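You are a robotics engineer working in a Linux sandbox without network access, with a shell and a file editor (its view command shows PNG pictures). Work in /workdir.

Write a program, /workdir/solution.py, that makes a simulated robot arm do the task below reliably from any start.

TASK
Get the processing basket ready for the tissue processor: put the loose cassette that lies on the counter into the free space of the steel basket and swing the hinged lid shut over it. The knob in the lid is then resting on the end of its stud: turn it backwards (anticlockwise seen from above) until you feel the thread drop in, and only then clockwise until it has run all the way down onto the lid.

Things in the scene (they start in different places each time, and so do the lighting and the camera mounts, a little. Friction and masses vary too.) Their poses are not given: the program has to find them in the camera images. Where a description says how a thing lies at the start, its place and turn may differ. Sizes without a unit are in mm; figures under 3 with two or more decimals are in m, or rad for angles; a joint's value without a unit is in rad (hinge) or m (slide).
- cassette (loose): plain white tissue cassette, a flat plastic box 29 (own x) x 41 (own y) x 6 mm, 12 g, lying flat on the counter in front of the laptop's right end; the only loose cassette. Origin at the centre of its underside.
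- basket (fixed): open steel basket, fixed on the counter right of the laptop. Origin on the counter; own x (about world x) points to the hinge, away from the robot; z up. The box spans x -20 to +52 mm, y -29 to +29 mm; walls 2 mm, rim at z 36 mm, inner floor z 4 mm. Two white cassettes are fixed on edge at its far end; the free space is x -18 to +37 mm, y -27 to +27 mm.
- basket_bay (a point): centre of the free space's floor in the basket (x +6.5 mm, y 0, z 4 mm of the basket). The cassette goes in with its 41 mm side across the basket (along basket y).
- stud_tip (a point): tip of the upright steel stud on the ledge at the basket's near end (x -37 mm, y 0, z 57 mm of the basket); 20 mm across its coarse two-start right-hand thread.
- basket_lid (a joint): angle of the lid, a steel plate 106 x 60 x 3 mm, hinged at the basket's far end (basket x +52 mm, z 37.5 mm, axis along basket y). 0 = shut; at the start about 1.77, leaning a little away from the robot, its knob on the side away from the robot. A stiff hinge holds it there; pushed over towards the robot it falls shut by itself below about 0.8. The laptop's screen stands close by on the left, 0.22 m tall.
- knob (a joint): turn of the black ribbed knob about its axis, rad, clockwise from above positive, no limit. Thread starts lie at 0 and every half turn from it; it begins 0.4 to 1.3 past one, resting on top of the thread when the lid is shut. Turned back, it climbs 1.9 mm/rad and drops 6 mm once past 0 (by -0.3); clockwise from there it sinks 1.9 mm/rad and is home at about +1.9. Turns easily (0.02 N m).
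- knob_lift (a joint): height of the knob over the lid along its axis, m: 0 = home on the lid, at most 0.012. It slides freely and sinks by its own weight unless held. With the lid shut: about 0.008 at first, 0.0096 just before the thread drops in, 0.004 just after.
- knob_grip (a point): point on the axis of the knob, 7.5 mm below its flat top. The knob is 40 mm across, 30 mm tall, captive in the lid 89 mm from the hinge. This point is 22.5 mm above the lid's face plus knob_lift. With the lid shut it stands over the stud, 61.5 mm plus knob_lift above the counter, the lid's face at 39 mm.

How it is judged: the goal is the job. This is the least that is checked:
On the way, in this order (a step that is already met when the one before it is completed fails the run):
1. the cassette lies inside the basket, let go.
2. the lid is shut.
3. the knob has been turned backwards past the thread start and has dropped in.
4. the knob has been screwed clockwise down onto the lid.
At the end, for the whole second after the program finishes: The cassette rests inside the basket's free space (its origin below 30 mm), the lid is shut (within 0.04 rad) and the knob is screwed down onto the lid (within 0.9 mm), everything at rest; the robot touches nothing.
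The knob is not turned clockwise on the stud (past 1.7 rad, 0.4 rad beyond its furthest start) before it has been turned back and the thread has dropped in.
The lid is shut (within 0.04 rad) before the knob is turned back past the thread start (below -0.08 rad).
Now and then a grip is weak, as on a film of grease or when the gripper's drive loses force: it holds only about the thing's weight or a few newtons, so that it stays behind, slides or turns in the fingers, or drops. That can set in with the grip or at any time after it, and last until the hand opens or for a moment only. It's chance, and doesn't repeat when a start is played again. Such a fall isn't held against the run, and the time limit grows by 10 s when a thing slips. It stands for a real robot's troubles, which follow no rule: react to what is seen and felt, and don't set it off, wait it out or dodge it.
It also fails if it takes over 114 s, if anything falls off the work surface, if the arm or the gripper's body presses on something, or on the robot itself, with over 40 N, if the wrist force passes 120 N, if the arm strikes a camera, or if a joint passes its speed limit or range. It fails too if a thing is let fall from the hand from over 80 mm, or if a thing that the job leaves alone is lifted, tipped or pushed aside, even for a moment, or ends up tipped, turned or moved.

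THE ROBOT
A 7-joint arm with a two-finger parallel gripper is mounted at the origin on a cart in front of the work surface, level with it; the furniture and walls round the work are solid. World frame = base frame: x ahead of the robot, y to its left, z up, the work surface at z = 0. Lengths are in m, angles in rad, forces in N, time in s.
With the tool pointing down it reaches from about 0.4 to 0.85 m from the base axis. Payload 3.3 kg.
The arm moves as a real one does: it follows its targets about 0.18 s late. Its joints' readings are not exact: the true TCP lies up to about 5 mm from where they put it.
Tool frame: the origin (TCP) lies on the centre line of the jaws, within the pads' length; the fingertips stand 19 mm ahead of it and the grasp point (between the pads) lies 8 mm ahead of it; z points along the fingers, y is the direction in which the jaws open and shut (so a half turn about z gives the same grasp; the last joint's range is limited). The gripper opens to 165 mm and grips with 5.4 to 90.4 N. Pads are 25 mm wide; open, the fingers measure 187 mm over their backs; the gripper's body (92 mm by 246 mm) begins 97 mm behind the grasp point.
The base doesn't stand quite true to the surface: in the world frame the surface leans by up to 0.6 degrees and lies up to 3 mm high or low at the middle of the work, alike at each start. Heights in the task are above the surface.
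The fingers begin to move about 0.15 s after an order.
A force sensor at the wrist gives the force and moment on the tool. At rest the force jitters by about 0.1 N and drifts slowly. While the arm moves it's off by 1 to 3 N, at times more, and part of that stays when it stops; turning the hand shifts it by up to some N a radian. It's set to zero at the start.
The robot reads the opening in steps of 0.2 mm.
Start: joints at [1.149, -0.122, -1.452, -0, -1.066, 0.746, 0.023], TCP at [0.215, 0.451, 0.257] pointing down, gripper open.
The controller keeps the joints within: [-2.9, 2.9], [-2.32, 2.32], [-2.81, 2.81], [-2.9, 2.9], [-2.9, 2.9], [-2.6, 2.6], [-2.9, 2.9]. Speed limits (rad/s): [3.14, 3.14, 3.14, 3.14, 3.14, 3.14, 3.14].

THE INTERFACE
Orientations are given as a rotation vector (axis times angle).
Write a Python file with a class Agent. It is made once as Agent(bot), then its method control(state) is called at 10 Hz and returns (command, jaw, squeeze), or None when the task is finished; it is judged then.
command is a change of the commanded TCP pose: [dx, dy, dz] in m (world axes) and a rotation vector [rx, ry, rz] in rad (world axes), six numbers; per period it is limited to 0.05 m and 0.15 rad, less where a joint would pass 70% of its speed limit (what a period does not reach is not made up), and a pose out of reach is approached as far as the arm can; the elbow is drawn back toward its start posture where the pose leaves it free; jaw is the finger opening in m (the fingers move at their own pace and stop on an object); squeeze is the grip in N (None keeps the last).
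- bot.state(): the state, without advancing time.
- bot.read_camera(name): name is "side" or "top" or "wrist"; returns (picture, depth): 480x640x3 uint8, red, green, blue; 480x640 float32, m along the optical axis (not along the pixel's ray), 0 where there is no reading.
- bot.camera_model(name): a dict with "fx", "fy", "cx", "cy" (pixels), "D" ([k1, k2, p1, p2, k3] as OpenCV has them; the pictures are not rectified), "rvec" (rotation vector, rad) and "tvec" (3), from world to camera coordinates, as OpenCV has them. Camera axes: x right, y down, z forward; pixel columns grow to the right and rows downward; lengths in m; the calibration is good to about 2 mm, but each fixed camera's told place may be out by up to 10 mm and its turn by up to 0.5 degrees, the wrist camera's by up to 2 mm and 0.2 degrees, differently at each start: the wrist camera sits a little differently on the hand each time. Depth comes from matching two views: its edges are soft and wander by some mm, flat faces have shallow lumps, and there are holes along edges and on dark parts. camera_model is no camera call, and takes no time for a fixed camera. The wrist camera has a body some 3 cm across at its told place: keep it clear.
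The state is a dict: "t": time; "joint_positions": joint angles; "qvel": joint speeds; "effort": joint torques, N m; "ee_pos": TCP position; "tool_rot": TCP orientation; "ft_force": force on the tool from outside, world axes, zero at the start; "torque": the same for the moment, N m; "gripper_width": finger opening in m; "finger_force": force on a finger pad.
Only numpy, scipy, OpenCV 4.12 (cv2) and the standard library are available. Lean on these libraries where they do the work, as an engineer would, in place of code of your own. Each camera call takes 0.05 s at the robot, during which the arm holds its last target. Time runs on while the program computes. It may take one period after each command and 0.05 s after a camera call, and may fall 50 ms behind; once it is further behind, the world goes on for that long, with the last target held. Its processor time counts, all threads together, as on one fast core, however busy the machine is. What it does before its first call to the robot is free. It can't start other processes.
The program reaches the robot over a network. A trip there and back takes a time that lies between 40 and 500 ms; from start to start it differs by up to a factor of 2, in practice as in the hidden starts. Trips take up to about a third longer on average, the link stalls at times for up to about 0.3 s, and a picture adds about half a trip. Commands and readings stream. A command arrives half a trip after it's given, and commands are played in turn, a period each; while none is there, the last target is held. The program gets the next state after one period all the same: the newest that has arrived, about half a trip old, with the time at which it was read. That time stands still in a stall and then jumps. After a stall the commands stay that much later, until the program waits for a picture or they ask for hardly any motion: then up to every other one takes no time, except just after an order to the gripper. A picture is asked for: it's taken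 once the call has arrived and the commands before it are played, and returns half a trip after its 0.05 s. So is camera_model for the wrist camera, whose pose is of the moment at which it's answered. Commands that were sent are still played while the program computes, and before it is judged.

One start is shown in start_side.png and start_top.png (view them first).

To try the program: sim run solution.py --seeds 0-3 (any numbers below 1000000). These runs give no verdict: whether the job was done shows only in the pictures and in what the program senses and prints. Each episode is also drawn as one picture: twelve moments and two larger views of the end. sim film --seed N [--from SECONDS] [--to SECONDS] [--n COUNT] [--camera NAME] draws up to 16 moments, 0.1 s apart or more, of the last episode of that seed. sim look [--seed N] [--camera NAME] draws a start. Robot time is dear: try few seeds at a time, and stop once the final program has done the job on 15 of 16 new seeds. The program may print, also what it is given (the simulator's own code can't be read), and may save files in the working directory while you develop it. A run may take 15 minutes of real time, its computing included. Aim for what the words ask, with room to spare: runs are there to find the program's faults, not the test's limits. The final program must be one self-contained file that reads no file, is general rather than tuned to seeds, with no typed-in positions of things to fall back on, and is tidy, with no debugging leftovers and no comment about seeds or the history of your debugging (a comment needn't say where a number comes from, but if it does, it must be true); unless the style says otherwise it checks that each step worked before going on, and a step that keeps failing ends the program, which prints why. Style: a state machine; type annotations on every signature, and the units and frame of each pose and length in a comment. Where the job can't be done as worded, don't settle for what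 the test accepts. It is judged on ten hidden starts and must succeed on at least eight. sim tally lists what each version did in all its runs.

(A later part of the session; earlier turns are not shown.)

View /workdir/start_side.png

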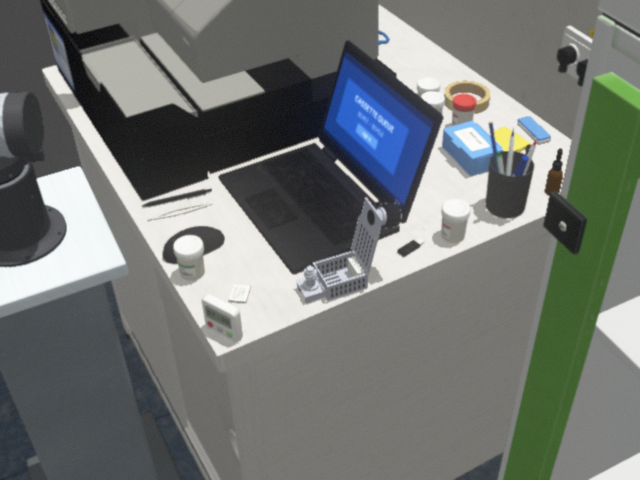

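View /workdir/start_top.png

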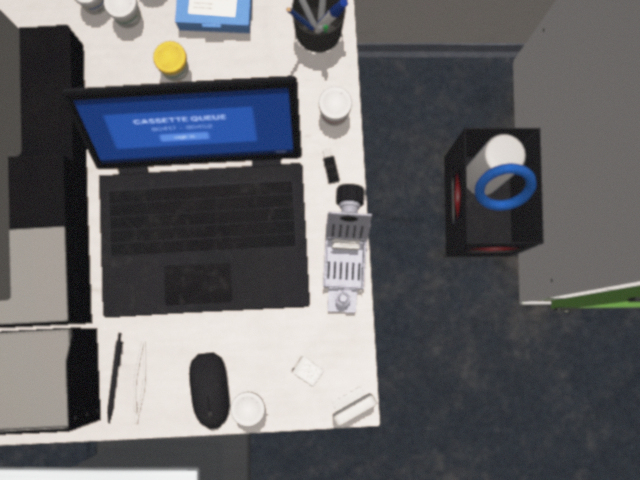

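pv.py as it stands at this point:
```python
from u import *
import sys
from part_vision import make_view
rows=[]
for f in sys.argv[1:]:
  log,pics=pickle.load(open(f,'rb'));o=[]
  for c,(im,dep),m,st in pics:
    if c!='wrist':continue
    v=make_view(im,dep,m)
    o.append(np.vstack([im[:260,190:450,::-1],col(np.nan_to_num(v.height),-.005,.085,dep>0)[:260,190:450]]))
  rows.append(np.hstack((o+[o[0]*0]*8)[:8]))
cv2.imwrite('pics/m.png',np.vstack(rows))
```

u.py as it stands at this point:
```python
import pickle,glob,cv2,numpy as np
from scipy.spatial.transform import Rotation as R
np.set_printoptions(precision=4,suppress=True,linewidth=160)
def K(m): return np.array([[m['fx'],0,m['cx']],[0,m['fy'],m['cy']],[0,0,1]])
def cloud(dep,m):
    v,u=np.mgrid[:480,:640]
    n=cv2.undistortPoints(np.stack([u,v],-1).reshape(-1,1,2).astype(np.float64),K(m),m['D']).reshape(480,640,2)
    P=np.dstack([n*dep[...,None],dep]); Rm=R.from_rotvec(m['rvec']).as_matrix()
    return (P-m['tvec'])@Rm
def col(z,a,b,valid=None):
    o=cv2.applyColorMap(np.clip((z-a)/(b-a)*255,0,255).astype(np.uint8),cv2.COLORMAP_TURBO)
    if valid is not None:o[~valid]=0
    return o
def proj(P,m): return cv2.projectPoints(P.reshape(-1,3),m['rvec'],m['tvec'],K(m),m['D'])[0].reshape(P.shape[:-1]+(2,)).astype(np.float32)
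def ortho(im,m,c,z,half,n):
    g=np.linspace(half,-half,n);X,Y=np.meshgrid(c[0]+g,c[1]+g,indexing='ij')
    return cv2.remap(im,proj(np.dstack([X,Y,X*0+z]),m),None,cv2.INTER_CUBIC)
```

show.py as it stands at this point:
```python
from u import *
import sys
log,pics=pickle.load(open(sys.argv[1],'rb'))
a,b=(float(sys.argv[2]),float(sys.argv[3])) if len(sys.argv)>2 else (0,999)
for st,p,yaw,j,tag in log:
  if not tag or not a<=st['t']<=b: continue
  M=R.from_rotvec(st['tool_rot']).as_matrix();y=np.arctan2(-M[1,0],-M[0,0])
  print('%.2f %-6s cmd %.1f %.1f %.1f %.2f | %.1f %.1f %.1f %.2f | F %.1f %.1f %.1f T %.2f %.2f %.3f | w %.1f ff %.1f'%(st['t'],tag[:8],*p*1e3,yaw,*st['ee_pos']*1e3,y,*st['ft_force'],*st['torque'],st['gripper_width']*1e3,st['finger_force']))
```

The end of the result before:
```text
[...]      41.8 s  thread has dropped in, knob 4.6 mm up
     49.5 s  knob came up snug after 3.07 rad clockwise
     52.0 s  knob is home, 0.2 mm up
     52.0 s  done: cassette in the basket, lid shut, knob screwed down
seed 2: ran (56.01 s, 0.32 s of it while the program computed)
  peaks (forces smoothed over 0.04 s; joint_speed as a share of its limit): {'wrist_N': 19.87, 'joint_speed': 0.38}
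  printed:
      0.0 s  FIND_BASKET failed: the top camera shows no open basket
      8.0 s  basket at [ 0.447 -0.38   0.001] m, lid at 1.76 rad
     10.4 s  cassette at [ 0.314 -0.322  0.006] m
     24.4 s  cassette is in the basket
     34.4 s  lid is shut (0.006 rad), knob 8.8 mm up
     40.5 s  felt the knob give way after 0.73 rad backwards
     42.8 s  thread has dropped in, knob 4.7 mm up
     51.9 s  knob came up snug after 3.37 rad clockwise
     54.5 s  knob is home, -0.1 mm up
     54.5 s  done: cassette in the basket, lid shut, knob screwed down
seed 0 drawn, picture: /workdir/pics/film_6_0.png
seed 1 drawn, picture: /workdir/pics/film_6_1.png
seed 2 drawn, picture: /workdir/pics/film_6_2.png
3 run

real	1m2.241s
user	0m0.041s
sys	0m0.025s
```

```bash
cd /workdir; sim tally; ls data; python3 pv.py data/s0.pkl data/s1.pkl data/s2.pkl; cat > stats.py <<'E'
from u import *
import sys,itertools,solution as S
mm=cv2.minMaxLoc
def spy(a):
    r=mm(a);b=a.copy();cv2.circle(b,r[2],15,1e9,-1);print('   misfit %.3f next %.3f'%(r[0],b.min()),end=' ');return r
cv2.minMaxLoc=spy
for f in sys.argv[1:]:
  log,pics=pickle.load(open(f,'rb'));print(f)
  for c,a,m,st in pics:
    if c=='top': v=S.make_view(*a,m);print(S.spot_basket(v),v.counter)
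  print('   ',' '.join('%s %.0f/%.0f/%.2f'%(k[:6],np.linalg.norm((F:=np.array([np.r_[l[0]['ft_force'],l[0]['torque']] for l in g]))[:,:2],axis=1).max(),abs(F[:,2]).max(),abs(F[:,5]).max()) for k,g in itertools.groupby(log,lambda l:l[4]) if k[:4] in('CROS','LOAD','SHUT','TURN','SCRE')))
E
python3 stats.py data/s?.pkl;python3 show.py data/s2.pkl 36 52.5
```

View /workdir/pics/m.png

```text
version 1, probe0.py: 1 runs, on seeds 4; peak wrist force 0 N, highest fall 0 mm, largest shift of a thing to be left alone 0 mm
version 2, probe1.py: 1 runs, on seeds 4; peak wrist force 2 N, highest fall 0 mm, largest shift of a thing to be left alone 0 mm
version 3, probe2.py: 1 runs, on seeds 4; peak wrist force 18 N, highest fall 16 mm, largest shift of a thing to be left alone 0 mm
version 4, dev.py: 3 runs, on seeds 0-2; peak wrist force 20 N, highest fall 27 mm, largest shift of a thing to be left alone 0 mm
The program as it stands hasn't run.
p0_6393387.pkl
p1.pkl
p2.pkl
s0.pkl
s1.pkl
s2.pkl
data/s0.pkl
   misfit 1.016 next 1.439 Frame(origin=array([ 0.485 , -0.382 , -0.0048]), yaw=0.0) [-0.0011 -0.0035 -0.0056]
    CROSS_ 8/2/0.06 LOAD_C 10/8/0.09 SHUT_L 12/7/0.34 TURN_B 8/21/0.08 SCREW_ 11/4/0.25
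data/s1.pkl
   misfit 0.974 next 1.527 Frame(origin=array([ 0.461 , -0.352 , -0.0054]), yaw=0.0) [ 0.0001  0.0002 -0.0054]
    CROSS_ 5/3/0.03 LOAD_C 8/7/0.15 SHUT_L 12/7/0.26 TURN_B 6/15/0.12 SCREW_ 8/10/0.20
data/s2.pkl
   misfit 1.124 next 1.531 None [ 0.0029 -0.0001  0.0009]
   misfit 0.948 next 1.519 Frame(origin=array([ 0.461 , -0.379 ,  0.0028]), yaw=0.0) [ 0.0022 -0.0012  0.0013]
    CROSS_ 4/3/0.02 LOAD_C 4/9/0.03 SHUT_L 9/7/0.30 TURN_B 4/19/0.07 SCREW_ 3/4/0.16
36.08 TURN_BAC cmd 410.3 -377.6 83.2 -0.34 | 410.0 -378.1 83.5 -0.35 | F -1.6 -0.5 -0.1 T 0.01 0.01 0.016 | w 58.1 ff 0.0
36.17 TURN_BAC cmd 410.3 -377.6 83.2 -0.34 | 410.0 -378.1 83.4 -0.35 | F -1.6 -0.4 -0.1 T -0.00 -0.00 0.020 | w 58.1 ff 0.0
36.28 TURN_BAC cmd 410.3 -377.6 83.2 -0.34 | 410.0 -378.0 83.3 -0.35 | F -1.8 -0.3 -0.1 T -0.01 0.01 0.022 | w 58.1 ff 0.0
36.38 TURN_BAC cmd 410.3 -377.6 83.2 -0.34 | 410.2 -377.8 83.2 -0.34 | F -1.6 -0.5 -0.1 T 0.01 0.00 0.015 | w 58.1 ff 0.0
36.48 TURN_BAC cmd 410.3 -377.6 83.2 -0.34 | 410.4 -377.6 83.2 -0.34 | F -1.8 -0.8 0.2 T 0.01 0.01 0.016 | w 58.1 ff 0.0
36.57 TURN_BAC cmd 410.3 -377.6 83.2 -0.34 | 410.5 -377.5 83.2 -0.34 | F -1.6 -0.6 0.2 T 0.00 0.00 0.020 | w 57.0 ff 0.0
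36.68 TURN_BAC cmd 410.3 -377.6 83.2 -0.34 | 410.6 -377.2 83.2 -0.34 | F -1.3 0.6 0.8 T 0.17 -0.21 0.008 | w 37.7 ff 7.5
36.77 TURN_BAC cmd 410.3 -377.6 83.2 -0.34 | 410.6 -377.2 83.2 -0.34 | F -1.2 0.0 1.1 T 0.14 -0.10 0.019 | w 37.7 ff 10.0
36.84 TURN_BAC cmd 410.6 -377.2 81.7 -0.29 | 410.6 -377.2 83.3 -0.34 | F -1.7 -0.3 0.9 T -0.00 0.02 0.016 | w 37.7 ff 10.0
36.98 TURN_BAC cmd 410.6 -377.2 81.8 -0.24 | 410.6 -377.2 83.3 -0.34 | F -1.7 -0.3 1.1 T -0.01 0.03 0.010 | w 37.7 ff 10.0
37.08 TURN_BAC cmd 410.6 -377.2 81.8 -0.19 | 410.6 -377.2 83.2 -0.34 | F -1.6 -0.4 1.1 T -0.00 0.03 0.008 | w 37.7 ff 10.0
37.17 TURN_BAC cmd 410.6 -377.2 81.9 -0.14 | 410.6 -377.2 83.2 -0.34 | F -1.6 -0.3 1.1 T -0.00 0.02 0.007 | w 37.7 ff 10.0
37.28 TURN_BAC cmd 410.7 -377.2 81.9 -0.09 | 410.6 -377.2 83.3 -0.34 | F -1.3 -0.7 1.2 T 0.00 0.03 -0.002 | w 37.7 ff 10.0
37.38 TURN_BAC cmd 410.6 -377.1 82.0 -0.04 | 410.6 -377.2 83.2 -0.32 | F -2.2 0.7 4.1 T -0.00 0.03 -0.014 | w 37.7 ff 10.0
37.48 TURN_BAC cmd 410.6 -377.2 82.1 0.01 | 410.6 -377.2 83.3 -0.29 | F -2.1 -1.0 5.5 T -0.14 0.15 -0.021 | w 37.7 ff 10.0
37.57 TURN_BAC cmd 410.5 -377.3 82.1 0.06 | 410.6 -377.2 83.3 -0.25 | F -2.5 -1.2 7.6 T -0.05 0.21 -0.019 | w 37.7 ff 10.0
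37.59 TURN_BAC cmd 410.6 -377.3 82.2 0.11 | 410.6 -377.3 83.4 -0.23 | F -2.1 -1.0 8.6 T -0.03 0.22 -0.030 | w 37.7 ff 10.0
37.59 TURN_BAC cmd 410.6 -377.3 82.2 0.11 | 410.6 -377.3 83.4 -0.23 | F -2.1 -1.0 8.6 T -0.03 0.22 -0.030 | w 37.7 ff 10.0
37.88 TURN_BAC cmd 410.5 -377.4 82.2 0.16 | 410.7 -377.3 83.5 -0.09 | F -2.8 -0.6 14.8 T 0.09 0.34 -0.036 | w 37.7 ff 10.0
37.93 TURN_BAC cmd 410.5 -377.3 82.3 0.21 | 410.6 -377.4 83.5 -0.07 | F -3.1 -0.2 15.3 T 0.12 0.35 -0.042 | w 37.7 ff 10.0
38.08 TURN_BAC cmd 410.6 -377.3 82.3 0.26 | 410.7 -377.4 83.5 -0.04 | F -2.7 0.1 16.9 T 0.17 0.40 -0.061 | w 37.7 ff 10.0
38.13 TURN_BAC cmd 410.6 -377.2 82.4 0.31 | 410.6 -377.3 83.5 -0.02 | F -2.0 0.6 16.3 T 0.25 0.34 -0.063 | w 37.7 ff 10.0
38.27 TURN_BAC cmd 410.4 -377.4 82.5 0.36 | 410.7 -377.4 83.6 0.05 | F -3.9 -0.3 18.6 T 0.40 0.39 -0.068 | w 37.7 ff 10.0
38.37 TURN_BAC cmd 410.6 -377.2 82.5 0.41 | 410.7 -377.4 83.6 0.09 | F -2.0 1.3 19.5 T 0.38 0.36 -0.073 | w 37.7 ff 10.0
38.48 TURN_BAC cmd 410.6 -377.2 82.6 0.46 | 410.7 -377.4 83.7 0.14 | F -2.5 1.1 18.9 T 0.38 0.45 -0.062 | w 37.7 ff 10.0
38.56 TURN_BAC cmd 410.6 -377.3 82.6 0.51 | 410.7 -377.4 83.7 0.19 | F -2.8 0.9 19.1 T 0.33 0.47 -0.027 | w 37.7 ff 10.0
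38.68 TURN_BAC cmd 410.7 -377.4 82.7 0.56 | 410.7 -377.4 83.5 0.25 | F -2.0 -0.5 10.8 T -0.01 0.21 0.071 | w 37.7 ff 10.0
38.77 TURN_BAC cmd 410.7 -377.5 82.7 0.61 | 410.7 -377.4 83.4 0.30 | F -1.6 -0.8 4.6 T -0.16 0.16 0.055 | w 37.7 ff 10.0
38.87 TURN_BAC cmd 410.7 -377.6 82.8 0.66 | 410.7 -377.5 82.9 0.34 | F -2.1 -1.6 -1.1 T -0.20 0.19 0.010 | w 37.7 ff 10.0
38.97 TURN_BAC cmd 410.7 -377.6 82.8 0.66 | 410.8 -377.5 82.3 0.39 | F -1.3 -2.1 -1.2 T -0.21 0.20 0.008 | w 37.7 ff 10.0
39.08 TURN_BAC cmd 410.7 -377.6 82.8 0.66 | 410.8 -377.5 82.3 0.44 | F -1.5 -1.5 -0.8 T -0.23 0.22 0.001 | w 37.7 ff 10.0
39.16 TURN_BAC cmd 410.7 -377.6 82.8 0.66 | 410.7 -377.5 82.2 0.49 | F -1.4 -1.1 -1.3 T -0.22 0.22 0.002 | w 37.7 ff 10.0
39.24 TURN_BAC cmd 410.7 -377.6 82.8 0.66 | 410.7 -377.5 82.1 0.53 | F -1.6 -1.2 -1.2 T -0.22 0.21 0.004 | w 37.7 ff 10.0
39.38 TURN_BAC cmd 410.7 -377.6 82.8 0.66 | 410.8 -377.5 82.0 0.59 | F -1.5 -1.5 -0.3 T -0.22 0.21 0.012 | w 37.7 ff 10.0
39.42 TURN_BAC cmd 410.7 -377.6 82.8 0.66 | 410.8 -377.5 82.0 0.62 | F -0.8 -1.2 -1.0 T -0.22 0.22 0.009 | w 37.7 ff 10.0
39.58 TURN_BAC cmd 410.7 -377.6 82.8 0.66 | 410.8 -377.5 82.0 0.65 | F -1.4 -1.5 -1.0 T -0.22 0.22 0.005 | w 37.7 ff 10.0
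39.66 TURN_BAC cmd 410.7 -377.6 82.8 0.66 | 410.8 -377.5 82.0 0.65 | F -1.1 -1.6 -1.0 T -0.22 0.22 0.006 | w 37.7 ff 10.0
39.77 TURN_BAC cmd 410.8 -377.6 82.0 0.66 | 410.8 -377.6 82.0 0.66 | F -1.2 -1.3 -1.0 T -0.23 0.22 0.010 | w 37.7 ff 10.0
39.83 TURN_BAC cmd 410.8 -377.6 82.0 0.66 | 410.8 -377.6 82.0 0.66 | F -1.2 -1.3 -0.9 T -0.22 0.23 0.006 | w 37.7 ff 10.0
39.97 TURN_BAC cmd 410.8 -377.6 82.0 0.66 | 410.8 -377.6 82.0 0.66 | F -1.0 -1.7 -1.2 T -0.30 0.13 0.004 | w 37.7 ff 10.0
40.08 TURN_BAC cmd 410.8 -377.6 82.0 0.66 | 410.8 -377.5 82.0 0.66 | F -0.7 -1.9 -1.1 T -0.38 0.06 0.004 | w 37.7 ff 10.0
40.17 TURN_BAC cmd 410.8 -377.6 82.0 0.66 | 410.8 -377.5 82.0 0.66 | F -0.6 -2.2 -1.2 T -0.43 0.06 -0.001 | w 37.7 ff 10.0
40.27 TURN_BAC cmd 410.8 -377.6 82.0 0.66 | 410.8 -377.5 82.0 0.66 | F -0.9 -2.2 -1.2 T -0.44 0.12 -0.003 | w 37.7 ff 10.0
40.38 TURN_BAC cmd 410.8 -377.6 82.0 0.66 | 411.0 -376.7 82.1 0.66 | F -0.2 -0.3 -0.3 T 0.01 0.01 0.010 | w 48.5 ff 0.0
40.46 CHECK_DR cmd 410.8 -377.6 85.4 0.66 | 411.2 -376.6 82.2 0.66 | F -0.4 -0.3 -0.1 T -0.01 0.01 0.004 | w 56.1 ff 0.0
40.58 CHECK_DR cmd 410.8 -377.6 93.4 0.66 | 411.1 -376.8 82.2 0.66 | F -0.4 -0.6 -0.2 T -0.01 0.01 0.014 | w 57.9 ff 0.0
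40.68 CHECK_DR cmd 410.9 -377.9 102.6 0.66 | 411.1 -376.8 82.1 0.66 | F -0.3 -0.3 0.0 T -0.00 0.01 0.007 | w 58.1 ff 0.0
40.73 CHECK_DR cmd 412.3 -383.5 109.6 0.70 | 411.1 -376.8 82.1 0.66 | F -0.3 -0.4 0.1 T -0.02 0.01 0.011 | w 58.1 ff 0.0
40.88 CHECK_DR cmd 415.1 -394.3 111.4 0.77 | 411.1 -376.9 82.2 0.66 | F -0.3 -0.5 -0.3 T -0.01 0.03 0.007 | w 58.1 ff 0.0
40.98 CHECK_DR cmd 418.7 -408.6 111.4 0.87 | 411.2 -377.0 83.8 0.66 | F -0.3 -0.3 -0.2 T -0.02 0.00 0.015 | w 58.1 ff 0.0
41.08 CHECK_DR cmd 422.8 -424.3 111.4 0.98 | 410.9 -376.7 87.9 0.66 | F -0.3 -0.5 -1.4 T -0.00 0.02 0.007 | w 58.1 ff 0.0
41.17 CHECK_DR cmd 426.7 -439.7 111.4 1.08 | 411.2 -377.1 95.2 0.66 | F -1.3 0.2 -1.1 T 0.00 0.02 0.005 | w 58.1 ff 0.0
41.28 CHECK_DR cmd 430.1 -452.8 111.4 1.17 | 412.7 -379.3 105.4 0.69 | F -2.5 -0.1 1.4 T 0.08 0.12 -0.002 | w 58.1 ff 0.0
41.38 CHECK_DR cmd 432.4 -461.8 111.4 1.24 | 414.9 -385.9 110.5 0.74 | F -2.3 0.2 0.7 T 0.06 0.08 0.000 | w 58.1 ff 0.0
41.48 CHECK_DR cmd 433.2 -464.8 111.4 1.26 | 418.1 -398.1 112.8 0.83 | F 0.2 0.6 -1.1 T 0.03 0.02 -0.000 | w 58.1 ff 0.0
41.58 CHECK_DR cmd 433.2 -464.8 111.4 1.26 | 421.5 -411.0 113.3 0.92 | F 0.1 -2.0 0.6 T -0.00 0.02 0.007 | w 58.1 ff 0.0
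41.64 CHECK_DR cmd 433.2 -464.8 111.4 1.26 | 424.3 -421.1 113.5 0.98 | F 1.5 0.0 -0.6 T -0.01 0.02 0.002 | w 58.1 ff 0.0
41.76 CHECK_DR cmd 433.2 -464.8 111.4 1.26 | 429.2 -439.2 113.5 1.10 | F 0.7 0.7 -0.7 T -0.06 -0.03 -0.003 | w 58.1 ff 0.0
41.88 CHECK_DR cmd 433.2 -464.8 111.4 1.26 | 431.1 -454.5 113.4 1.19 | F -0.7 -0.7 -1.0 T -0.12 0.01 0.001 | w 58.1 ff 0.0
41.98 CHECK_DR cmd 433.2 -464.8 111.4 1.26 | 432.5 -460.3 113.3 1.23 | F 0.2 0.2 0.5 T -0.08 -0.00 0.009 | w 58.1 ff 0.0
42.08 CHECK_DR cmd 433.2 -464.8 111.4 1.26 | 433.1 -463.0 113.1 1.25 | F -0.8 0.5 0.1 T -0.05 0.01 -0.010 | w 58.1 ff 0.0
42.17 CHECK_DR cmd 433.2 -464.8 111.4 1.26 | 433.3 -463.9 112.6 1.26 | F 0.3 0.3 0.0 T -0.03 0.02 -0.004 | w 58.1 ff 0.0
42.23 CHECK_DR cmd 433.2 -464.8 111.4 1.26 | 433.3 -464.1 112.4 1.26 | F 0.2 0.1 0.1 T -0.02 0.01 -0.003 | w 58.1 ff 0.0
42.36 SCREW_DO cmd 432.4 -461.0 111.4 1.26 | 433.3 -464.4 111.9 1.26 | F 0.2 -0.0 0.3 T -0.02 0.01 -0.007 | w 58.1 ff 0.0
42.94 SCREW_DO cmd 430.0 -451.6 111.4 1.26 | 433.4 -464.5 111.5 1.26 | F 0.2 0.1 0.1 T -0.02 0.01 0.002 | w 58.1 ff 0.0
43.03 SCREW_DO cmd 426.5 -438.2 111.4 1.26 | 433.4 -464.5 111.4 1.26 | F 0.0 0.1 0.2 T -0.02 0.02 -0.005 | w 58.1 ff 0.0
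43.13 SCREW_DO cmd 422.5 -422.7 111.4 1.26 | 433.4 -464.5 111.5 1.26 | F 0.1 0.2 0.3 T -0.02 0.01 -0.007 | w 58.1 ff 0.0
43.25 SCREW_DO cmd 418.4 -407.1 111.4 1.26 | 433.6 -464.7 111.5 1.26 | F 0.3 -0.1 0.2 T -0.04 -0.01 -0.001 | w 58.1 ff 0.0
43.35 SCREW_DO cmd 414.8 -393.1 111.4 1.26 | 433.3 -463.3 111.6 1.26 | F 0.6 -0.8 0.0 T -0.12 -0.02 0.000 | w 58.1 ff 0.0
43.44 SCREW_DO cmd 412.1 -382.7 109.2 1.26 | 431.2 -456.8 111.3 1.26 | F 0.7 1.0 -1.0 T -0.10 -0.00 -0.002 | w 58.1 ff 0.0
43.54 SCREW_DO cmd 410.8 -377.8 101.7 1.26 | 428.2 -445.4 111.3 1.26 | F 0.2 -0.1 1.1 T -0.07 -0.01 -0.004 | w 58.1 ff 0.0
43.63 SCREW_DO cmd 410.8 -377.6 92.0 1.26 | 425.1 -432.4 111.5 1.26 | F 1.0 0.2 0.5 T -0.04 0.00 0.001 | w 58.1 ff 0.0
43.73 SCREW_DO cmd 410.8 -377.6 83.4 1.26 | 421.7 -418.6 111.8 1.26 | F -0.3 1.1 0.9 T -0.01 0.01 -0.000 | w 58.1 ff 0.0
43.80 SCREW_DO cmd 410.8 -377.6 79.1 1.26 | 419.0 -407.6 111.9 1.26 | F 1.3 1.8 0.0 T -0.00 0.02 0.002 | w 58.1 ff 0.0
43.80 SCREW_DO cmd 410.8 -377.6 79.1 1.26 | 419.0 -407.6 111.9 1.26 | F 1.3 1.8 0.0 T -0.00 0.02 0.002 | w 58.1 ff 0.0
44.02 SCREW_DO cmd 410.8 -377.6 79.1 1.26 | 413.6 -381.5 106.2 1.26 | F 0.3 0.2 1.0 T 0.04 0.04 0.025 | w 58.1 ff 0.0
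44.12 SCREW_DO cmd 410.8 -377.6 79.1 1.26 | 411.7 -377.7 98.6 1.26 | F 1.0 -0.4 -0.1 T 0.01 0.01 -0.000 | w 58.1 ff 0.0
44.21 SCREW_DO cmd 410.8 -377.6 79.1 1.26 | 410.7 -376.5 94.0 1.26 | F -0.7 0.1 -0.6 T 0.02 0.04 -0.002 | w 58.1 ff 0.0
44.34 SCREW_DO cmd 410.8 -377.6 79.1 1.26 | 412.0 -378.0 87.8 1.26 | F 0.1 0.7 0.4 T -0.00 0.02 -0.002 | w 58.1 ff 0.0
44.42 SCREW_DO cmd 410.8 -377.6 79.1 1.26 | 412.0 -378.4 83.8 1.26 | F -0.3 0.9 0.2 T -0.02 0.01 -0.005 | w 58.1 ff 0.0
44.53 SCREW_DO cmd 410.8 -377.6 79.1 1.26 | 410.9 -378.5 80.9 1.26 | F -0.4 0.1 -0.1 T -0.01 0.02 0.001 | w 58.1 ff 0.0
44.62 SCREW_DO cmd 410.8 -377.6 79.1 1.26 | 410.3 -379.1 80.0 1.25 | F -0.4 0.1 -0.2 T -0.01 0.01 -0.001 | w 58.1 ff 0.0
44.74 SCREW_DO cmd 410.8 -377.6 79.1 1.26 | 410.3 -379.0 79.6 1.25 | F -0.0 0.4 0.1 T -0.02 0.01 -0.007 | w 58.1 ff 0.0
44.85 SCREW_DO cmd 410.8 -377.6 79.1 1.26 | 410.6 -378.5 79.3 1.26 | F -0.1 0.3 0.1 T -0.02 0.01 -0.004 | w 58.1 ff 0.0
44.92 SCREW_DO cmd 410.8 -377.6 79.1 1.26 | 410.8 -378.3 79.2 1.26 | F -0.2 0.0 0.1 T -0.02 0.00 0.007 | w 58.1 ff 0.0
45.04 SCREW_DO cmd 410.8 -377.6 79.1 1.26 | 411.0 -378.1 79.2 1.26 | F -0.0 0.0 0.0 T -0.01 0.01 -0.005 | w 58.1 ff 0.0
45.12 SCREW_DO cmd 410.8 -377.6 79.1 1.26 | 411.1 -378.0 79.1 1.26 | F 0.0 0.3 0.2 T -0.02 0.01 0.002 | w 58.1 ff 0.0
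45.25 SCREW_DO cmd 410.8 -377.6 79.1 1.26 | 411.1 -377.8 79.1 1.26 | F -0.3 0.2 0.1 T -0.02 0.00 0.002 | w 45.4 ff 0.0
45.33 SCREW_DO cmd 410.8 -377.6 79.1 1.26 | 411.0 -377.8 79.1 1.26 | F -0.7 -0.1 0.6 T -0.11 0.07 -0.006 | w 37.7 ff 10.4
45.45 SCREW_DO cmd 410.8 -377.6 79.1 1.26 | 411.0 -377.8 79.1 1.26 | F -0.3 -0.1 0.2 T -0.10 0.05 -0.007 | w 37.7 ff 10.0
45.49 SCREW_DO cmd 411.0 -377.8 78.4 1.17 | 411.0 -377.8 79.1 1.26 | F -0.2 -0.1 0.0 T -0.10 0.04 0.000 | w 37.7 ff 10.0
45.64 SCREW_DO cmd 411.0 -377.8 78.2 1.08 | 411.0 -377.8 79.1 1.26 | F -0.2 -0.2 0.4 T -0.11 0.03 -0.006 | w 37.7 ff 10.0
45.72 SCREW_DO cmd 411.0 -377.8 78.1 0.99 | 411.0 -377.8 79.1 1.26 | F -0.2 -0.2 0.5 T -0.12 0.03 0.003 | w 37.7 ff 10.0
45.85 SCREW_DO cmd 411.0 -377.8 77.9 0.90 | 411.0 -377.8 79.1 1.26 | F -0.1 -0.3 0.6 T -0.13 0.02 -0.004 | w 37.7 ff 10.0
45.92 SCREW_DO cmd 411.0 -377.8 77.7 0.81 | 411.0 -377.8 79.1 1.26 | F -0.4 -0.3 0.5 T -0.13 0.01 0.014 | w 37.7 ff 10.0
46.04 SCREW_DO cmd 410.9 -377.9 77.5 0.72 | 411.0 -377.8 79.0 1.21 | F -0.9 -0.3 1.9 T -0.08 0.08 0.016 | w 37.7 ff 10.0
46.15 SCREW_DO cmd 411.0 -377.9 77.4 0.63 | 411.0 -377.8 78.9 1.14 | F -0.4 -0.4 2.5 T -0.09 0.09 0.017 | w 37.7 ff 10.0
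46.24 SCREW_DO cmd 410.8 -377.9 77.2 0.54 | 411.0 -377.7 78.7 1.06 | F -1.7 -1.0 1.2 T -0.11 0.10 0.010 | w 37.7 ff 10.0
46.35 SCREW_DO cmd 410.9 -377.9 77.0 0.45 | 411.0 -377.8 78.5 0.96 | F -0.7 -1.4 0.9 T -0.14 0.10 0.015 | w 37.7 ff 10.0
46.41 SCREW_DO cmd 410.7 -377.8 76.9 0.36 | 411.0 -377.8 78.4 0.91 | F -2.1 -0.4 2.0 T -0.15 0.11 0.011 | w 37.7 ff 10.0
46.53 SCREW_DO cmd 410.8 -377.9 76.7 0.27 | 411.0 -377.7 78.2 0.80 | F -1.7 -1.1 1.4 T -0.16 0.12 0.020 | w 37.7 ff 10.0
46.64 SCREW_DO cmd 410.8 -377.9 76.5 0.18 | 410.9 -377.7 78.0 0.70 | F -1.0 -1.1 1.0 T -0.19 0.13 0.014 | w 37.7 ff 10.0
46.72 SCREW_DO cmd 410.7 -377.9 76.3 0.09 | 410.9 -377.7 77.9 0.64 | F -1.9 -1.7 1.5 T -0.23 0.10 0.026 | w 37.7 ff 10.0
46.85 SCREW_DO cmd 410.6 -377.8 76.2 -0.00 | 410.9 -377.7 77.6 0.52 | F -2.4 -1.4 1.9 T -0.25 0.08 0.022 | w 37.7 ff 10.0
46.95 SCREW_DO cmd 410.8 -377.8 76.0 -0.09 | 410.8 -377.6 77.5 0.43 | F -0.7 -1.8 1.9 T -0.26 0.07 0.023 | w 37.7 ff 10.0
47.03 SCREW_DO cmd 410.8 -377.7 75.8 -0.18 | 410.8 -377.6 77.4 0.35 | F -0.1 -0.4 1.9 T -0.27 0.05 0.027 | w 37.7 ff 10.0
47.15 SCREW_DO cmd 410.6 -377.7 75.7 -0.27 | 410.8 -377.6 77.2 0.25 | F -1.5 -0.5 -0.1 T -0.24 0.05 0.026 | w 37.7 ff 10.0
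47.21 SCREW_DO cmd 410.6 -377.7 75.5 -0.36 | 410.8 -377.6 77.0 0.19 | F -1.4 -0.9 0.3 T -0.24 0.04 0.020 | w 37.7 ff 10.0
47.34 SCREW_DO cmd 410.6 -377.7 75.3 -0.45 | 410.7 -377.5 76.9 0.07 | F -1.5 -1.6 0.8 T -0.18 0.01 0.029 | w 37.7 ff 10.0
47.42 SCREW_DO cmd 410.6 -377.7 75.2 -0.54 | 410.7 -377.5 76.7 -0.00 | F -1.7 -1.7 1.9 T -0.15 -0.01 0.019 | w 37.7 ff 10.0
47.49 SCREW_DO cmd 410.5 -377.6 75.0 -0.63 | 410.7 -377.5 76.6 -0.06 | F -2.0 -0.3 2.3 T -0.12 -0.03 0.025 | w 37.7 ff 10.0
47.62 SCREW_DO cmd 410.5 -377.5 74.8 -0.72 | 410.7 -377.4 76.3 -0.18 | F -1.9 -0.5 1.4 T -0.10 -0.07 0.025 | w 37.7 ff 10.0
47.73 SCREW_DO cmd 410.6 -377.5 74.6 -0.81 | 410.7 -377.4 76.2 -0.28 | F -1.7 -1.0 1.7 T -0.09 -0.05 0.024 | w 37.7 ff 10.0
47.82 SCREW_DO cmd 410.6 -377.5 74.5 -0.90 | 410.7 -377.3 76.0 -0.35 | F -1.7 -1.5 2.4 T -0.11 -0.05 0.025 | w 37.7 ff 10.0
47.93 SCREW_DO cmd 410.6 -377.3 74.3 -0.99 | 410.8 -377.3 75.8 -0.46 | F -1.8 0.6 1.1 T -0.09 -0.07 0.025 | w 37.7 ff 10.0
48.02 SCREW_DO cmd 410.7 -377.5 74.1 -1.08 | 410.8 -377.3 75.7 -0.53 | F -1.0 -1.6 1.3 T -0.10 -0.08 0.024 | w 37.7 ff 10.0
48.12 SCREW_DO cmd 410.7 -377.4 74.0 -1.17 | 410.8 -377.2 75.5 -0.63 | F -1.0 -1.9 2.1 T -0.09 -0.08 0.018 | w 37.7 ff 10.0
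48.23 SCREW_DO cmd 410.6 -377.3 73.9 -1.26 | 410.8 -377.2 75.3 -0.72 | F -2.2 -0.7 0.5 T -0.09 -0.11 0.029 | w 37.7 ff 10.0
48.33 SCREW_DO cmd 410.7 -377.2 73.9 -1.35 | 410.9 -377.1 75.1 -0.82 | F -2.1 -0.2 1.8 T -0.07 -0.13 0.019 | w 37.7 ff 10.0
48.43 SCREW_DO cmd 410.8 -377.1 73.9 -1.44 | 410.9 -377.1 74.9 -0.91 | F -1.7 -0.0 1.3 T -0.11 -0.12 0.025 | w 37.7 ff 10.0
48.55 SCREW_DO cmd 410.8 -377.1 73.9 -1.53 | 411.0 -377.1 74.7 -1.01 | F -1.6 -0.4 0.7 T -0.06 -0.16 0.020 | w 37.7 ff 10.0
48.65 SCREW_DO cmd 410.8 -376.9 73.9 -1.62 | 411.0 -377.0 74.6 -1.10 | F -2.4 1.4 0.6 T -0.04 -0.17 0.020 | w 37.7 ff 10.0
48.73 SCREW_DO cmd 410.8 -377.0 73.9 -1.67 | 411.0 -377.0 74.6 -1.17 | F -2.3 1.1 1.5 T -0.02 -0.17 0.025 | w 37.7 ff 10.0
48.83 SCREW_DO cmd 410.9 -377.0 73.9 -1.71 | 411.1 -377.0 74.6 -1.27 | F -2.7 0.6 2.7 T -0.03 -0.16 0.020 | w 37.7 ff 10.0
48.90 SCREW_DO cmd 410.9 -377.0 73.9 -1.76 | 411.1 -377.0 74.6 -1.33 | F -1.9 0.6 2.0 T -0.07 -0.16 0.026 | w 37.7 ff 10.0
49.01 SCREW_DO cmd 411.0 -376.9 73.9 -1.80 | 411.2 -377.0 74.6 -1.43 | F -2.5 0.9 3.2 T -0.07 -0.19 0.016 | w 37.7 ff 10.0
49.15 SCREW_DO cmd 411.1 -376.9 73.9 -1.85 | 411.3 -377.0 74.6 -1.55 | F -2.2 1.0 2.8 T -0.07 -0.21 0.011 | w 37.7 ff 10.0
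49.24 SCREW_DO cmd 411.1 -377.0 73.9 -1.89 | 411.3 -377.0 74.6 -1.61 | F -2.3 0.6 2.6 T -0.09 -0.24 0.015 | w 37.7 ff 10.0
49.33 SCREW_DO cmd 411.2 -377.0 73.9 -1.94 | 411.3 -377.0 74.6 -1.66 | F -1.7 0.7 2.1 T -0.11 -0.23 0.017 | w 37.7 ff 10.0
49.45 SCREW_DO cmd 411.2 -377.0 73.9 -1.98 | 411.4 -377.0 74.6 -1.72 | F -1.7 0.4 1.5 T -0.11 -0.22 0.010 | w 37.7 ff 10.0
49.53 SCREW_DO cmd 411.3 -377.1 73.9 -2.03 | 411.4 -377.1 74.6 -1.76 | F -1.2 0.2 1.9 T -0.14 -0.26 0.018 | w 37.7 ff 10.0
49.62 SCREW_DO cmd 411.3 -377.0 73.9 -2.07 | 411.4 -377.1 74.5 -1.80 | F -1.7 0.8 0.9 T -0.17 -0.29 0.032 | w 37.7 ff 10.0
49.74 SCREW_DO cmd 411.3 -377.0 73.9 -2.12 | 411.5 -377.1 74.5 -1.85 | F -1.7 1.4 1.3 T -0.19 -0.29 0.039 | w 37.7 ff 10.0
49.85 SCREW_DO cmd 411.2 -377.1 73.9 -2.16 | 411.5 -377.1 74.4 -1.90 | F -2.3 0.7 0.9 T -0.20 -0.31 0.048 | w 37.7 ff 10.0
49.94 SCREW_DO cmd 411.3 -377.1 73.9 -2.21 | 411.5 -377.1 74.3 -1.94 | F -1.6 0.9 1.5 T -0.21 -0.31 0.053 | w 37.7 ff 10.0
50.05 SCREW_DO cmd 411.3 -377.3 73.9 -2.25 | 411.5 -377.2 74.3 -1.99 | F -1.6 -0.4 0.2 T -0.24 -0.31 0.074 | w 37.7 ff 10.0
50.13 SCREW_DO cmd 411.4 -377.1 73.9 -2.30 | 411.5 -377.2 74.2 -2.03 | F -1.5 0.9 0.3 T -0.28 -0.32 0.082 | w 37.7 ff 10.0
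50.24 SCREW_DO cmd 411.4 -377.2 73.9 -2.34 | 411.5 -377.2 74.2 -2.08 | F -1.4 -0.0 0.6 T -0.29 -0.33 0.097 | w 37.7 ff 10.0
50.33 SCREW_DO cmd 411.4 -377.2 73.9 -2.34 | 411.5 -377.2 74.1 -2.12 | F -2.4 0.1 0.9 T -0.35 -0.34 0.109 | w 37.7 ff 10.0
50.45 SCREW_DO cmd 411.4 -377.2 73.9 -2.34 | 411.5 -377.2 74.0 -2.17 | F -1.5 0.9 -0.1 T -0.40 -0.32 0.128 | w 37.7 ff 10.0
50.54 SCREW_DO cmd 411.4 -377.2 73.9 -2.34 | 411.6 -377.3 73.9 -2.21 | F -2.1 0.7 -0.1 T -0.41 -0.29 0.153 | w 37.7 ff 10.0
50.65 SCREW_DO cmd 411.4 -377.2 73.9 -2.34 | 411.6 -377.3 73.9 -2.26 | F -1.6 -0.3 0.3 T -0.38 -0.26 0.113 | w 37.7 ff 10.0
50.73 SCREW_DO cmd 411.4 -377.2 73.9 -2.34 | 411.6 -377.3 73.8 -2.29 | F -1.9 0.1 -0.4 T -0.47 -0.28 0.127 | w 37.7 ff 10.0
50.83 SCREW_DO cmd 411.4 -377.2 73.9 -2.34 | 411.6 -377.3 73.8 -2.32 | F -2.0 0.9 -0.0 T -0.49 -0.29 0.149 | w 37.7 ff 10.0
50.95 SCREW_DO cmd 411.4 -377.2 73.9 -2.34 | 411.6 -377.3 73.8 -2.34 | F -2.0 0.5 0.6 T -0.47 -0.26 0.160 | w 37.7 ff 10.0
51.05 SCREW_DO cmd 411.4 -377.2 73.9 -2.34 | 411.6 -377.3 73.8 -2.34 | F -2.0 0.7 1.0 T -0.45 -0.21 0.156 | w 37.7 ff 10.0
51.15 SCREW_DO cmd 411.6 -377.3 73.8 -2.34 | 411.6 -377.3 73.8 -2.34 | F -2.3 0.8 1.5 T -0.45 -0.17 0.141 | w 37.7 ff 10.0
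51.23 SCREW_DO cmd 411.6 -377.3 73.8 -2.34 | 411.6 -377.3 73.8 -2.34 | F -2.4 0.9 1.7 T -0.42 -0.15 0.150 | w 37.7 ff 10.0
51.34 SCREW_DO cmd 411.6 -377.3 73.8 -2.34 | 411.6 -377.3 73.7 -2.34 | F -2.3 0.8 2.2 T -0.42 -0.16 0.150 | w 37.7 ff 10.0
51.44 SCREW_DO cmd 411.6 -377.3 73.8 -2.34 | 411.6 -377.3 73.7 -2.34 | F -2.2 0.7 2.5 T -0.45 -0.19 0.150 | w 37.7 ff 10.0
51.53 SCREW_DO cmd 411.6 -377.3 73.8 -2.34 | 411.6 -377.3 73.7 -2.34 | F -2.1 0.8 2.8 T -0.43 -0.24 0.128 | w 37.7 ff 10.0
51.62 SCREW_DO cmd 411.6 -377.3 73.8 -2.34 | 411.5 -377.2 73.7 -2.34 | F -2.2 0.8 4.1 T -0.36 -0.19 0.099 | w 37.7 ff 10.0
51.69 SCREW_DO cmd 411.6 -377.3 73.8 -2.34 | 411.6 -377.2 73.7 -2.34 | F -2.1 0.8 4.4 T -0.38 -0.20 0.103 | w 37.7 ff 10.0
51.85 CHECK_HO cmd 411.6 -377.3 77.3 -2.34 | 410.5 -376.2 72.8 -2.35 | F -1.9 2.0 -0.1 T 0.01 -0.01 -0.007 | w 56.1 ff 0.0
51.93 CHECK_HO cmd 411.6 -377.3 85.7 -2.34 | 410.8 -376.5 72.8 -2.35 | F -2.1 1.8 -0.0 T -0.00 -0.00 -0.011 | w 57.6 ff 0.0
52.05 CHECK_HO cmd 411.6 -377.3 96.2 -2.34 | 410.7 -376.5 72.7 -2.34 | F -2.1 1.7 0.1 T 0.00 -0.00 -0.011 | w 57.9 ff 0.0
52.15 CHECK_HO cmd 411.7 -376.5 105.6 -2.33 | 410.8 -376.5 72.7 -2.34 | F -1.8 1.6 -0.1 T -0.02 -0.02 -0.005 | w 58.1 ff 0.0
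52.23 CHECK_HO cmd 412.0 -372.5 111.0 -2.28 | 410.8 -376.5 72.8 -2.34 | F -2.1 1.6 -0.1 T -0.02 -0.02 -0.008 | w 58.1 ff 0.0
52.33 CHECK_HO cmd 412.5 -366.0 111.4 -2.20 | 411.0 -376.7 73.7 -2.34 | F -2.2 1.3 -0.7 T -0.02 -0.04 -0.009 | w 58.1 ff 0.0
52.45 CHECK_HO cmd 413.2 -357.6 111.4 -2.10 | 410.9 -376.5 78.9 -2.34 | F -2.0 1.5 -2.1 T -0.00 -0.01 -0.011 | w 58.1 ff 0.0
```

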